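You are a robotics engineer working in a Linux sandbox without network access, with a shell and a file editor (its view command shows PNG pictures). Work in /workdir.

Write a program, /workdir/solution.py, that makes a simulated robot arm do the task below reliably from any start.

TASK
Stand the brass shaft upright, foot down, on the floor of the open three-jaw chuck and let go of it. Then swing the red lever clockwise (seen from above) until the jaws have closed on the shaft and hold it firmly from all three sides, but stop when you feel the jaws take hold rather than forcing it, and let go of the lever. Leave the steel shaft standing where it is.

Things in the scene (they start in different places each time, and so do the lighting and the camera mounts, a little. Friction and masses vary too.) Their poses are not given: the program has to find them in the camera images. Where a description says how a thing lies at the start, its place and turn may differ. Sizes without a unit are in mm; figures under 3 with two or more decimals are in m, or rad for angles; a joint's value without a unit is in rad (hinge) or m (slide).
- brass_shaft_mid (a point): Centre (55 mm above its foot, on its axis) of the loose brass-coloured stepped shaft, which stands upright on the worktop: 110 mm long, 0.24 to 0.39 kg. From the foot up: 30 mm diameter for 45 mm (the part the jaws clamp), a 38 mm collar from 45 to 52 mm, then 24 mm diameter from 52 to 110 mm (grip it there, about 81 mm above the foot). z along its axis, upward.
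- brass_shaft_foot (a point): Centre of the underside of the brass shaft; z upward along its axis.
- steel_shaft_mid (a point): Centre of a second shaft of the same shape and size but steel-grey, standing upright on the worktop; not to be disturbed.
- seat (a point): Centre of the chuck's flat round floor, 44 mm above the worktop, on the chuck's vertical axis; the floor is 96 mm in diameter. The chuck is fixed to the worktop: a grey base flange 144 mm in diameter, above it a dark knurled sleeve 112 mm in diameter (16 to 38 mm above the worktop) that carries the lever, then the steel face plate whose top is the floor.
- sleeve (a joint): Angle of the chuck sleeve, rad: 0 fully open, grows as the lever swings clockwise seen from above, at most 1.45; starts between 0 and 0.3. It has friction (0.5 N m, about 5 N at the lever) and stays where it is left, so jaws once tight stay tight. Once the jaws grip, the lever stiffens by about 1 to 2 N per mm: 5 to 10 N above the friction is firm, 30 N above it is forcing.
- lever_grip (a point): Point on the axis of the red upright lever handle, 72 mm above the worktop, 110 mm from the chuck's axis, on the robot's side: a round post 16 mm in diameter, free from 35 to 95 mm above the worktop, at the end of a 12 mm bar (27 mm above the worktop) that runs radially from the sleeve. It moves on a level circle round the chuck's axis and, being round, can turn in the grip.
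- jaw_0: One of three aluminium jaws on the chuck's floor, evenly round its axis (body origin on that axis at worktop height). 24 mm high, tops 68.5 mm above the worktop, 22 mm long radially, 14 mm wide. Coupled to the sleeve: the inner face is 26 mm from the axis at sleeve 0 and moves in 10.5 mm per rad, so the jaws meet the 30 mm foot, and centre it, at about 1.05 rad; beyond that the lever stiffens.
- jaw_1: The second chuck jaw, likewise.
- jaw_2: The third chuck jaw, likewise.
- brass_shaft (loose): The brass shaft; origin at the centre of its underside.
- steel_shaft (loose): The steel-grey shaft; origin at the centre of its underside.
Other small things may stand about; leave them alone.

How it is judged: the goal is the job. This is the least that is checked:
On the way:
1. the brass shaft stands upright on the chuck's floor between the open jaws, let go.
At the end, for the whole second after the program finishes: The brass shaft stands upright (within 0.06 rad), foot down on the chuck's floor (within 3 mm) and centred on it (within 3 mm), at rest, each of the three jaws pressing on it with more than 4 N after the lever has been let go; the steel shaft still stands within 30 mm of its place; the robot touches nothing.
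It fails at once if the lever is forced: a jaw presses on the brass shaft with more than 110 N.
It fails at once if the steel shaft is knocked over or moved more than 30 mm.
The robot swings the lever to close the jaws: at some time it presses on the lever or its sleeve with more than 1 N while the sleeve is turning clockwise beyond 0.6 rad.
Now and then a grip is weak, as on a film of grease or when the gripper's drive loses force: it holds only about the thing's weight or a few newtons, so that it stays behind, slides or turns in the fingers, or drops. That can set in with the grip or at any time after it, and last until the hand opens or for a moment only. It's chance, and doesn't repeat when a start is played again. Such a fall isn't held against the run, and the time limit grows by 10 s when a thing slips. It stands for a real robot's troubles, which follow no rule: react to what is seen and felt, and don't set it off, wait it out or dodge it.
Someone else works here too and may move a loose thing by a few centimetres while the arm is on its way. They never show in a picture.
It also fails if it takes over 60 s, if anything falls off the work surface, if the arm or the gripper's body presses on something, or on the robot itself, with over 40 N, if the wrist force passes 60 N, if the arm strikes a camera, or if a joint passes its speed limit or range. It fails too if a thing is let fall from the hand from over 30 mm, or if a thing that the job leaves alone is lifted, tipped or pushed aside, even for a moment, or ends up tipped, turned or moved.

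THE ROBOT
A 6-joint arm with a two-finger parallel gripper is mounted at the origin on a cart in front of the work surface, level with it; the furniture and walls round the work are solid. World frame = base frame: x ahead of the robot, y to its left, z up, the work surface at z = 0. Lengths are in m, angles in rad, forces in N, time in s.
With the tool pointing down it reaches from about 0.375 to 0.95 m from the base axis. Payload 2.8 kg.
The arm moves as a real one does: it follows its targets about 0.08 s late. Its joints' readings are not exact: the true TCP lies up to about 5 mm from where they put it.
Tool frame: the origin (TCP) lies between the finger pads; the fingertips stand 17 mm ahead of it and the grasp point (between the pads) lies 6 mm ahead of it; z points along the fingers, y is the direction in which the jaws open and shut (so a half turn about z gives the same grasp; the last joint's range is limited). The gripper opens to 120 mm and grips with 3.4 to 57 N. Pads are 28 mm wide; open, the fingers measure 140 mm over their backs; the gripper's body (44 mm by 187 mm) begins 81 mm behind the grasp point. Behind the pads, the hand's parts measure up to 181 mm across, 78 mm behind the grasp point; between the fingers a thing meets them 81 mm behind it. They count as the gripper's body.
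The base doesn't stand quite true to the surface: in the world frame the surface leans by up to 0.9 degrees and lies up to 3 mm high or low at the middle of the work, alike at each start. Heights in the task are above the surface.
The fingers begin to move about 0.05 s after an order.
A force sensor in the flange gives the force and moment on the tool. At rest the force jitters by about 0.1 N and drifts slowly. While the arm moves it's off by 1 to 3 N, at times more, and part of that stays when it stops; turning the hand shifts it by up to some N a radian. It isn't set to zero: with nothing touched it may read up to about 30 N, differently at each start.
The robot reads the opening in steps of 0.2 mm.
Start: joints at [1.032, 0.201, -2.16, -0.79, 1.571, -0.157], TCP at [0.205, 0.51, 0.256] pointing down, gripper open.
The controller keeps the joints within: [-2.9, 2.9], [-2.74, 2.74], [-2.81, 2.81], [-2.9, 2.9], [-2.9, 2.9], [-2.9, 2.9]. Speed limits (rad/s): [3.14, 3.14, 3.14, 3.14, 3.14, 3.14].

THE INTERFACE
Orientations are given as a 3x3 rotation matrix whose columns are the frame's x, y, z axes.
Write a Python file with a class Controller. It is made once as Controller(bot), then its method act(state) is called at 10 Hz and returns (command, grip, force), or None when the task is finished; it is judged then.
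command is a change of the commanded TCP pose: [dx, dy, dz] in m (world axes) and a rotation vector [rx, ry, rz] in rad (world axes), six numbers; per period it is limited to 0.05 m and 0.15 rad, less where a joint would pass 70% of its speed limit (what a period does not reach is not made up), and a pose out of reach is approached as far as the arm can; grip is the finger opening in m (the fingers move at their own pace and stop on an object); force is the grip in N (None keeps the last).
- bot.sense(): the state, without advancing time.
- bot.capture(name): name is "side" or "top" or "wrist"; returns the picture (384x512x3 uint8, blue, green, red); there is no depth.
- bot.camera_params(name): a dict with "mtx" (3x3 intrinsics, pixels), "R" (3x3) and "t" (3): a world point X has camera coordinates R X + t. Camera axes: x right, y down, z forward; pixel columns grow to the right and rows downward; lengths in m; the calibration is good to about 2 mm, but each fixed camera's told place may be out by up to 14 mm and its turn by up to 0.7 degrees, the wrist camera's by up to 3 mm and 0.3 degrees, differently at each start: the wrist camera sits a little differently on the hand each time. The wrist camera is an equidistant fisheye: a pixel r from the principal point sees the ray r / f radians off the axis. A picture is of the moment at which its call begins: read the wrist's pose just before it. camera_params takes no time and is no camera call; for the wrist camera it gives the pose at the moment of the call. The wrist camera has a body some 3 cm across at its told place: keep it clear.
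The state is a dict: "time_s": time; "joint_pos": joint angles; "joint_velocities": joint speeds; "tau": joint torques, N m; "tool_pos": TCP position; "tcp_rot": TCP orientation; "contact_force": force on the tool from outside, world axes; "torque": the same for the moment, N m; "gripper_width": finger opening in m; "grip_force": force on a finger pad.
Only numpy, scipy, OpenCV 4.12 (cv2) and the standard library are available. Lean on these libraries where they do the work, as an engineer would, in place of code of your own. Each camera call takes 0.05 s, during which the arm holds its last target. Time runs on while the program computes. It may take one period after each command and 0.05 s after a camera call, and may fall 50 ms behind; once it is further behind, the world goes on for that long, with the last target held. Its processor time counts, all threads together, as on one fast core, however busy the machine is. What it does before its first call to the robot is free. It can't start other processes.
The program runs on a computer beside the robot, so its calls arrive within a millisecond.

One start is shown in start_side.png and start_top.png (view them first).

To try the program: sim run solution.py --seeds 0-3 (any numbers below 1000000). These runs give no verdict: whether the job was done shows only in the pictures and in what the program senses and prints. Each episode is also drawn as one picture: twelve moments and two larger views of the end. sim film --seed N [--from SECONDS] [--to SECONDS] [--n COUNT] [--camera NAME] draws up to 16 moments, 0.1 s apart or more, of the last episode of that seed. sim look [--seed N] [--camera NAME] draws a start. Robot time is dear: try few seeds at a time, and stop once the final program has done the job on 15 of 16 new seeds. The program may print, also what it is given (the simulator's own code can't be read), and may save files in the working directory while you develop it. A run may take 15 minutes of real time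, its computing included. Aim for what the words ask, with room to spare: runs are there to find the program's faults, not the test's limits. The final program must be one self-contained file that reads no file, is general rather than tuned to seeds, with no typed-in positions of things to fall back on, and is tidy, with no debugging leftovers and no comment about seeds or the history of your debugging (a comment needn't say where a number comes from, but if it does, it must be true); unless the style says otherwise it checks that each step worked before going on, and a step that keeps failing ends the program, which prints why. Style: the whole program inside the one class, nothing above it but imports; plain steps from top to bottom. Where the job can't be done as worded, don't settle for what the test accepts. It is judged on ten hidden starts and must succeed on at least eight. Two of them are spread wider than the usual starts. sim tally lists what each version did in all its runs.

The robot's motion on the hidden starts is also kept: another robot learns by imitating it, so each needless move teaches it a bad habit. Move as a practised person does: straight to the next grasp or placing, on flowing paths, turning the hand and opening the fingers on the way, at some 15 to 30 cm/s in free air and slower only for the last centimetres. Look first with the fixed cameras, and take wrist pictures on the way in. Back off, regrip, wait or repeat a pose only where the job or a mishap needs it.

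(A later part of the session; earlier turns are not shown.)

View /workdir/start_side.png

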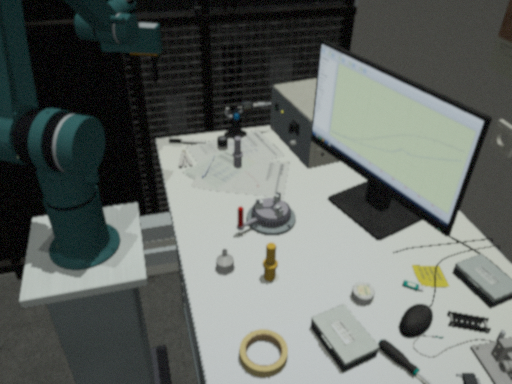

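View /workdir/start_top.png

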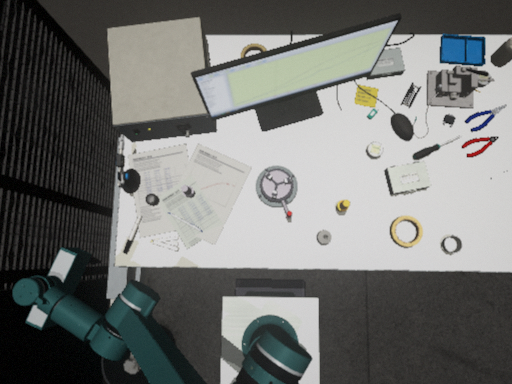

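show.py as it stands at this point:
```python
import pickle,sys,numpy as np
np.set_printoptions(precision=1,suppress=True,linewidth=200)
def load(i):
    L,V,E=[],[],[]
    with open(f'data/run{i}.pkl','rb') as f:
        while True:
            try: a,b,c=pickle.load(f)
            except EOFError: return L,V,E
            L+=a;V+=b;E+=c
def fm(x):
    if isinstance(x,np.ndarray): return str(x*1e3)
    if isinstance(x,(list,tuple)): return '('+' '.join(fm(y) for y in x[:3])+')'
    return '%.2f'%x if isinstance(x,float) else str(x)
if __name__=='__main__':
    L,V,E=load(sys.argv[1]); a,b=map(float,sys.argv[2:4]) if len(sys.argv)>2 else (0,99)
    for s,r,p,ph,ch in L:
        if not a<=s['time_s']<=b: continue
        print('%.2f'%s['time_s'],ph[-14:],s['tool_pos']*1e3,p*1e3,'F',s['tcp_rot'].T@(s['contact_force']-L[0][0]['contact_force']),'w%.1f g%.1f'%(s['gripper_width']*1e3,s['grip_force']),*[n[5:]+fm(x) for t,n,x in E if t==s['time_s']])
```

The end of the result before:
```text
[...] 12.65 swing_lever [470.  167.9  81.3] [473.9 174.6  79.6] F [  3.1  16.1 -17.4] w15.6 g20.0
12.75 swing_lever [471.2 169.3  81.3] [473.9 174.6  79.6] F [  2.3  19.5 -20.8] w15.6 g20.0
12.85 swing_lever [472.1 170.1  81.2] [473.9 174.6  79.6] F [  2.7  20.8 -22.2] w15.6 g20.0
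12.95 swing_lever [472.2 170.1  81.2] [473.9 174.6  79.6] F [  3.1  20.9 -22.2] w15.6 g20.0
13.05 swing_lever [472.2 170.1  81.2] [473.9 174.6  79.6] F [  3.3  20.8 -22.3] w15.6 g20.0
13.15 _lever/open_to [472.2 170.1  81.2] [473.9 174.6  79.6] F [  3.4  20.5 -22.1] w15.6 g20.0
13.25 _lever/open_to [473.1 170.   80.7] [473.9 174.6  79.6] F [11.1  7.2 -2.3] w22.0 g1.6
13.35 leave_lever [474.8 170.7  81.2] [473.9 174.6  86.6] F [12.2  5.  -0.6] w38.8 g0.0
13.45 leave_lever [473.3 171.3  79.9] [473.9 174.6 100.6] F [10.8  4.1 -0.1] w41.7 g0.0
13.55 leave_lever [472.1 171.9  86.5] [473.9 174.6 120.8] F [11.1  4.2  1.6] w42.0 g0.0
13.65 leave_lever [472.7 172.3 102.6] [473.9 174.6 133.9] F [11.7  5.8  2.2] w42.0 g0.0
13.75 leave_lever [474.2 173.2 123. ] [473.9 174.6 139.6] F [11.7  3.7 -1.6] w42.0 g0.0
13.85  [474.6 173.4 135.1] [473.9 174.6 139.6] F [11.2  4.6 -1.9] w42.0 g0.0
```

View /workdir/pics/film_24_2.png

```bash
cd /workdir; for s in 1 2; do python3 show.py $s | grep -E "hand|close_on|swing|open_to" | cut -c1-190; done
```

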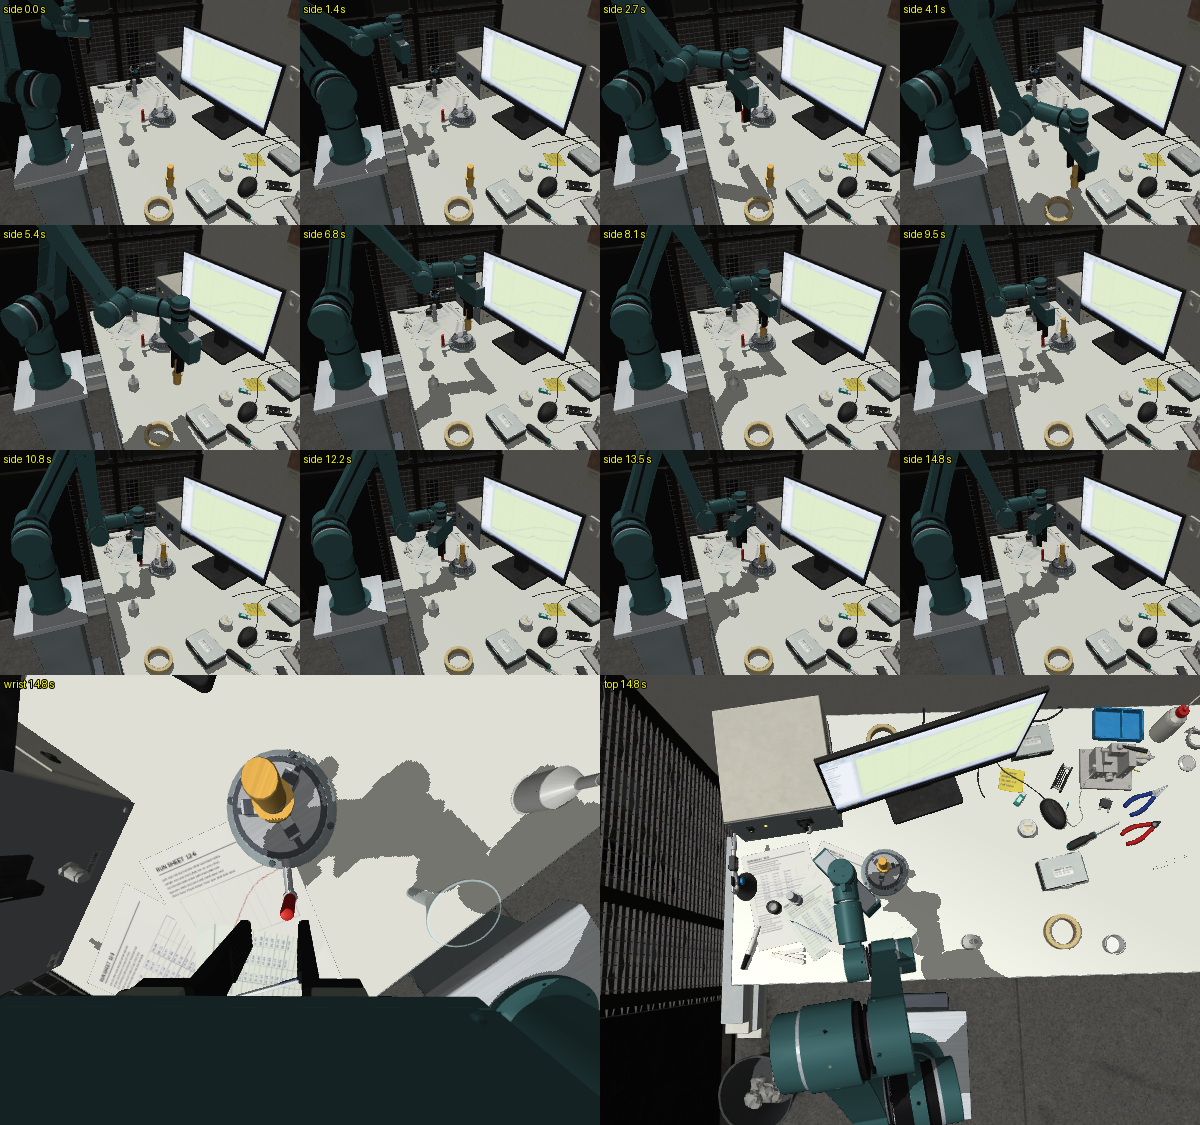

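```text
4.35 shaft/close_on [ 427.9 -377.3   87.7] [ 426.4 -373.6   87. ] F [-3.  -1.8  0.9] w65.9 g0.0
4.45 shaft/close_on [ 428.8 -377.9   87.4] [ 426.4 -373.6   87. ] F [-2.9 -0.9 -0.1] w59.8 g0.0
4.55 shaft/close_on [ 428.2 -377.2   86.9] [ 426.4 -373.6   87. ] F [-2.  -1.   0.1] w34.9 g0.0
4.65 shaft/close_on [ 427.6 -376.9   86.6] [ 426.4 -373.6   87. ] F [-3.1 -0.3  0.6] w23.4 g29.8
5.05 seat_shaft [ 425.8 -375.   108.3] [ 426.4 -373.6  157. ] F [-4.  -1.1  3.7] w23.4 g30.0 in_hand([-1.9 -2.7 94.1] 0.03)
5.50 seat_shaft [ 432.1 -352.   203.2] [ 440.7 -305.1  217.2] F [-4.4  1.3  1.3] w23.4 g30.0 in_hand([-3.6 -4.1 97.2] 0.02)
5.95 seat_shaft [ 452.9 -243.   215.1] [ 464.3 -195.6  224.2] F [-3.5 -2.   3.7] w23.4 g30.0 in_hand([ -8.8  -4.7 106.8] 0.03)
6.40 seat_shaft [ 479.8 -135.   228. ] [489.2 -86.4 227.1] F [-1.5 -2.6  1.9] w23.4 g30.0 in_hand([ -9.2  -5.5 107.1] 0.02)
6.85 seat_shaft [501.9 -24.7 228.8] [514.9  19.6 222.1] F [-2.1 -1.9  3.7] w23.4 g30.0 in_hand([ -6.7  -5.  103.7] 0.02) chuck((0.90 [515.2  51.1  -1.6]) 0.03)
7.30 seat_shaft [523.4  49.  213. ] [519.8  48.9 180.1] F [-2.4 -1.8  2.2] w23.4 g30.0 in_hand([-3.3 -3.6 98.8] 0.02) chuck((0.76 [515.  50.  -2.]) 0.04)
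8.95 _shaft/open_to [521.9  49.8 130.8] [519.8  48.9 130.9] F [-3.  -1.7  1. ] w29.5 g0.0
10.30 lever/close_on [426.8 -14.6  81.5] [426.7 -15.4  78. ] F [-2.2 -0.   1.3] w50.0 g0.0
10.40 lever/close_on [427.2 -14.8  79.5] [426.7 -15.4  78. ] F [-2.4 -0.3 -0.3] w43.7 g0.0
10.50 lever/close_on [427.7 -14.9  79.9] [426.7 -15.4  78. ] F [-1.  -0.6 -0.6] w19.0 g0.7
10.60 lever/close_on [427.8 -15.3  79.9] [426.7 -15.4  78. ] F [-1.7  2.   1.5] w15.4 g30.0
10.70 swing_lever [427.8 -15.3  79.9] [423.8 -11.3  78. ] F [-2.5  1.1 -1.9] w15.4 g30.0
10.80 swing_lever [427.8 -15.3  79.9] [418.6  -2.8  78. ] F [-4.7 -1.5 -3.5] w15.6 g20.0
10.90 swing_lever [426.1 -12.4  79.9] [412.6   9.8  78. ] F [-4.3  2.2  0.3] w15.6 g20.0
11.00 swing_lever [420.5  -3.4  79.8] [408.1  23.1  78. ] F [-7.1  4.  -0.9] w15.6 g20.0
11.10 swing_lever [414.5   9.1  79.7] [405.2  36.9  78. ] F [-10.5   3.   -4.1] w15.6 g20.0
11.20 swing_lever [410.   22.6  79.6] [404.1  47.4  78. ] F [-13.1   3.4  -7.3] w15.6 g20.0
11.30 swing_lever [407.4  35.7  79.5] [403.6  53.   78. ] F [-12.9   2.9  -6.9] w15.6 g20.0
11.40 swing_lever [406.5  45.3  79.5] [403.4  56.1  78. ] F [-10.3   4.7  -3.2] w15.6 g20.0
11.50 swing_lever [406.3  50.5  79.5] [403.4  58.3  78. ] F [-5.7  4.7  1.6] w15.6 g20.0
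11.60 swing_lever [406.3  53.4  79.5] [403.6  60.5  78. ] F [-2.3  3.9  6.6] w15.6 g20.0
11.70 swing_lever [406.4  55.8  79.5] [404.   62.8  78. ] F [ 2.2  4.5 12.1] w15.6 g20.0
11.80 swing_lever [406.5  58.   79.5] [404.6  64.9  78. ] F [ 7.   3.9 16.8] w15.6 g20.0
11.90 swing_lever [406.7  60.1  79.5] [405.2  67.1  78. ] F [ 4.9  3.9 15.9] w15.6 g20.0
12.00 swing_lever [406.9  62.3  79.5] [405.7  69.3  78. ] F [ 3.1  4.9 12.8] w15.6 g20.0
12.10 swing_lever [407.1  64.5  79.4] [406.2  71.4  78. ] F [0.3 4.  8.3] w15.6 g20.0
12.20 swing_lever [407.4  66.7  79.4] [406.6  73.6  78. ] F [-2.4  4.   3.7] w15.6 g20.0
12.30 swing_lever [407.8  69.   79.4] [407.1  75.8  78. ] F [-3.2  4.6  0.1] w15.6 g20.0
12.40 swing_lever [408.2  71.1  79.3] [407.5  78.   78. ] F [-5.2  7.1 -6.1] w15.6 g20.0
12.50 swing_lever [408.5  73.   79.2] [407.8  80.2  78. ] F [-6.8  9.2 -9.6] w15.6 g20.0
12.60 swing_lever [408.9  74.6  79.2] [407.8  80.2  78. ] F [ -6.9  11.1 -11.2] w15.6 g20.0
12.70 swing_lever [409.1  75.6  79.2] [407.8  80.2  78. ] F [ -7.   13.1 -12.5] w15.6 g20.0
12.80 swing_lever [409.2  75.7  79.2] [407.8  80.2  78. ] F [ -6.7  13.1 -11.9] w15.6 g20.0
12.90 swing_lever [409.2  75.7  79.2] [407.8  80.2  78. ] F [ -6.6  13.  -11.8] w15.6 g20.0
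13.00 _lever/open_to [409.2  75.7  79.2] [407.8  80.2  78. ] F [ -6.6  13.3 -11.8] w15.6 g20.0
13.10 _lever/open_to [409.6  78.   78.9] [407.8  80.2  78. ] F [-4.2  2.  -2.2] w22.0 g1.7
4.20 shaft/close_on [ 463.7 -359.    88.4] [ 463.2 -357.5   87. ] F [-2.5 -0.  -0. ] w65.9 g0.0
4.30 shaft/close_on [ 463.8 -359.4   85.9] [ 463.2 -357.5   87. ] F [-1.2  1.3 -0.4] w59.8 g0.0
4.40 shaft/close_on [ 464.2 -359.5   86.2] [ 463.2 -357.5   87. ] F [-0.9  0.7 -0.7] w34.9 g0.0
4.50 shaft/close_on [ 464.4 -360.    86.1] [ 463.2 -357.5   87. ] F [-1.6 -0.5 -1. ] w23.4 g29.9
4.90 seat_shaft [ 464.2 -359.9  108.8] [ 463.2 -357.5  157. ] F [-1.9  2.2  3.9] w23.4 g30.0 in_hand([-5.4  0.  95.4] 0.02)
5.35 seat_shaft [ 471.5 -338.5  205.1] [ 481.9 -290.1  215.2] F [-3.2  1.7  3.4] w23.4 g30.0 in_hand([-5.8 -0.8 95.2] 0.03)
5.80 seat_shaft [ 498.9 -230.   213.7] [ 512.  -182.2  216.4] F [-1.3  1.3  3.3] w23.4 g30.0 in_hand([-5.9 -0.2 96.4] 0.02)
6.25 seat_shaft [ 529.3 -121.6  216.2] [542.1 -74.3 216.4] F [-2.   2.5  2.4] w23.4 g30.0 in_hand([-6.  -0.5 96.4] 0.02)
6.70 seat_shaft [559.6 -13.5 218.9] [564.6  32.9 212.9] F [-0.5  0.3  4.4] w23.4 g30.0 in_hand([-5.3 -0.4 94.3] 0.03) chuck((0.71 [559.1  68.8  -1.4]) 0.04)
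7.15 seat_shaft [565.9  67.1 203.7] [563.7  68.1 170.9] F [-0.4 -0.7  1.1] w23.4 g30.0 in_hand([-5.2 -0.2 94.2] 0.02) chuck((0.71 [558.6  67.4  -2.1]) 0.03)
8.50 _shaft/open_to [565.7  70.4 129.7] [563.7  68.1 130.1] F [-1.1  2.2 -0. ] w29.5 g0.0
9.85 lever/close_on [446.5  50.4  80.4] [448.3  49.2  77.9] F [-2.   0.9  1.6] w50.0 g0.0
9.95 lever/close_on [447.1  50.2  78.4] [448.3  49.2  77.9] F [-1.7  1.8  0.5] w43.7 g0.0
10.05 lever/close_on [447.5  50.2  78.7] [448.3  49.2  77.9] F [-1.7  1.5 -0.6] w19.0 g0.0
10.15 lever/close_on [447.5  50.6  78.7] [448.3  49.2  77.9] F [-5.2 -1.4 -3.1] w15.4 g30.0
10.25 swing_lever [447.5  50.6  78.7] [447.4  54.2  77.9] F [-7.3 -2.1 -4.4] w15.4 g30.0
10.35 swing_lever [447.5  50.7  78.7] [446.4  64.3  77.9] F [-7.9 -2.2 -4.8] w15.6 g20.0
10.45 swing_lever [447.5  53.3  78.7] [446.9  78.6  77.9] F [-4.   5.3 -0. ] w15.6 g20.0
10.55 swing_lever [446.6  63.8  78.6] [449.   92.8  77.9] F [-8.5  6.  -2.6] w15.6 g20.0
10.65 swing_lever [446.7  78.3  78.6] [452.8 106.6  77.9] F [-10.1   5.5  -1.2] w15.6 g20.0
10.75 swing_lever [448.8  92.9  78.5] [456.6 116.7  77.9] F [-13.    6.7  -5.7] w15.6 g20.0
10.85 swing_lever [452.5 106.2  78.4] [458.8 122.1  77.9] F [-13.5   8.4  -5.7] w15.6 g20.0
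10.95 swing_lever [456.  115.3  78.4] [460.  124.9  77.9] F [-11.    7.7  -3.5] w15.6 g20.0
11.05 swing_lever [458.2 120.1  78.4] [460.9 127.1  77.9] F [-10.5   7.1  -2.8] w15.6 g20.0
11.15 swing_lever [459.5 122.7  78.4] [461.8 129.2  77.9] F [-9.5  6.9 -0.8] w15.6 g20.0
11.25 swing_lever [460.6 124.7  78.4] [462.8 131.3  77.9] F [-8.6  7.6 -0.2] w15.6 g20.0
11.35 swing_lever [461.7 126.6  78.4] [463.9 133.4  77.9] F [-7.2  7.8  1. ] w15.6 g20.0
11.45 swing_lever [462.9 128.6  78.4] [465.  135.4  77.9] F [-6.4  7.5  1. ] w15.6 g20.0
11.55 swing_lever [464.1 130.5  78.4] [466.3 137.3  77.9] F [-5.7  7.3  1.5] w15.6 g20.0
11.65 swing_lever [465.3 132.5  78.4] [467.6 139.3  77.9] F [-5.   7.4  2.3] w15.6 g20.0
11.75 swing_lever [466.6 134.4  78.4] [468.9 141.2  77.9] F [-4.5  6.4  1.6] w15.6 g20.0
11.85 swing_lever [468.  136.3  78.4] [470.3 143.   77.9] F [-3.9  7.2  1.7] w15.6 g20.0
11.95 swing_lever [469.4 138.2  78.4] [471.7 144.9  77.9] F [-4.4  7.1  0.8] w15.6 g20.0
12.05 swing_lever [470.8 140.   78.4] [473.2 146.7  77.9] F [-3.9  7.2  2.1] w15.6 g20.0
12.15 swing_lever [472.3 141.8  78.4] [474.7 148.5  77.9] F [-4.7  6.6  2.4] w15.6 g20.0
12.25 swing_lever [473.6 143.4  78.3] [476.2 150.3  77.9] F [-4.4  9.   0.3] w15.6 g20.0
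12.35 swing_lever [474.8 144.8  78.3] [477.8 152.   77.9] F [-4.8 11.6 -3. ] w15.6 g20.0
12.45 swing_lever [476.1 146.3  78.3] [477.8 152.   77.9] F [-5.6 14.4 -5.5] w15.6 g20.0
12.55 swing_lever [477.  147.2  78.3] [477.8 152.   77.9] F [-5.4 16.5 -6.6] w15.6 g20.0
12.65 swing_lever [477.  147.2  78.3] [477.8 152.   77.9] F [-5.6 16.6 -6.7] w15.6 g20.0
12.75 swing_lever [477.  147.2  78.3] [477.8 152.   77.9] F [-5.5 16.4 -6.6] w15.6 g20.0
12.85 _lever/open_to [477.  147.2  78.3] [477.8 152.   77.9] F [-5.6 16.6 -6.8] w15.6 g20.0
12.95 _lever/open_to [478.3 148.   78.5] [477.8 152.   77.9] F [-0.6  5.3  3.7] w22.0 g1.7
```

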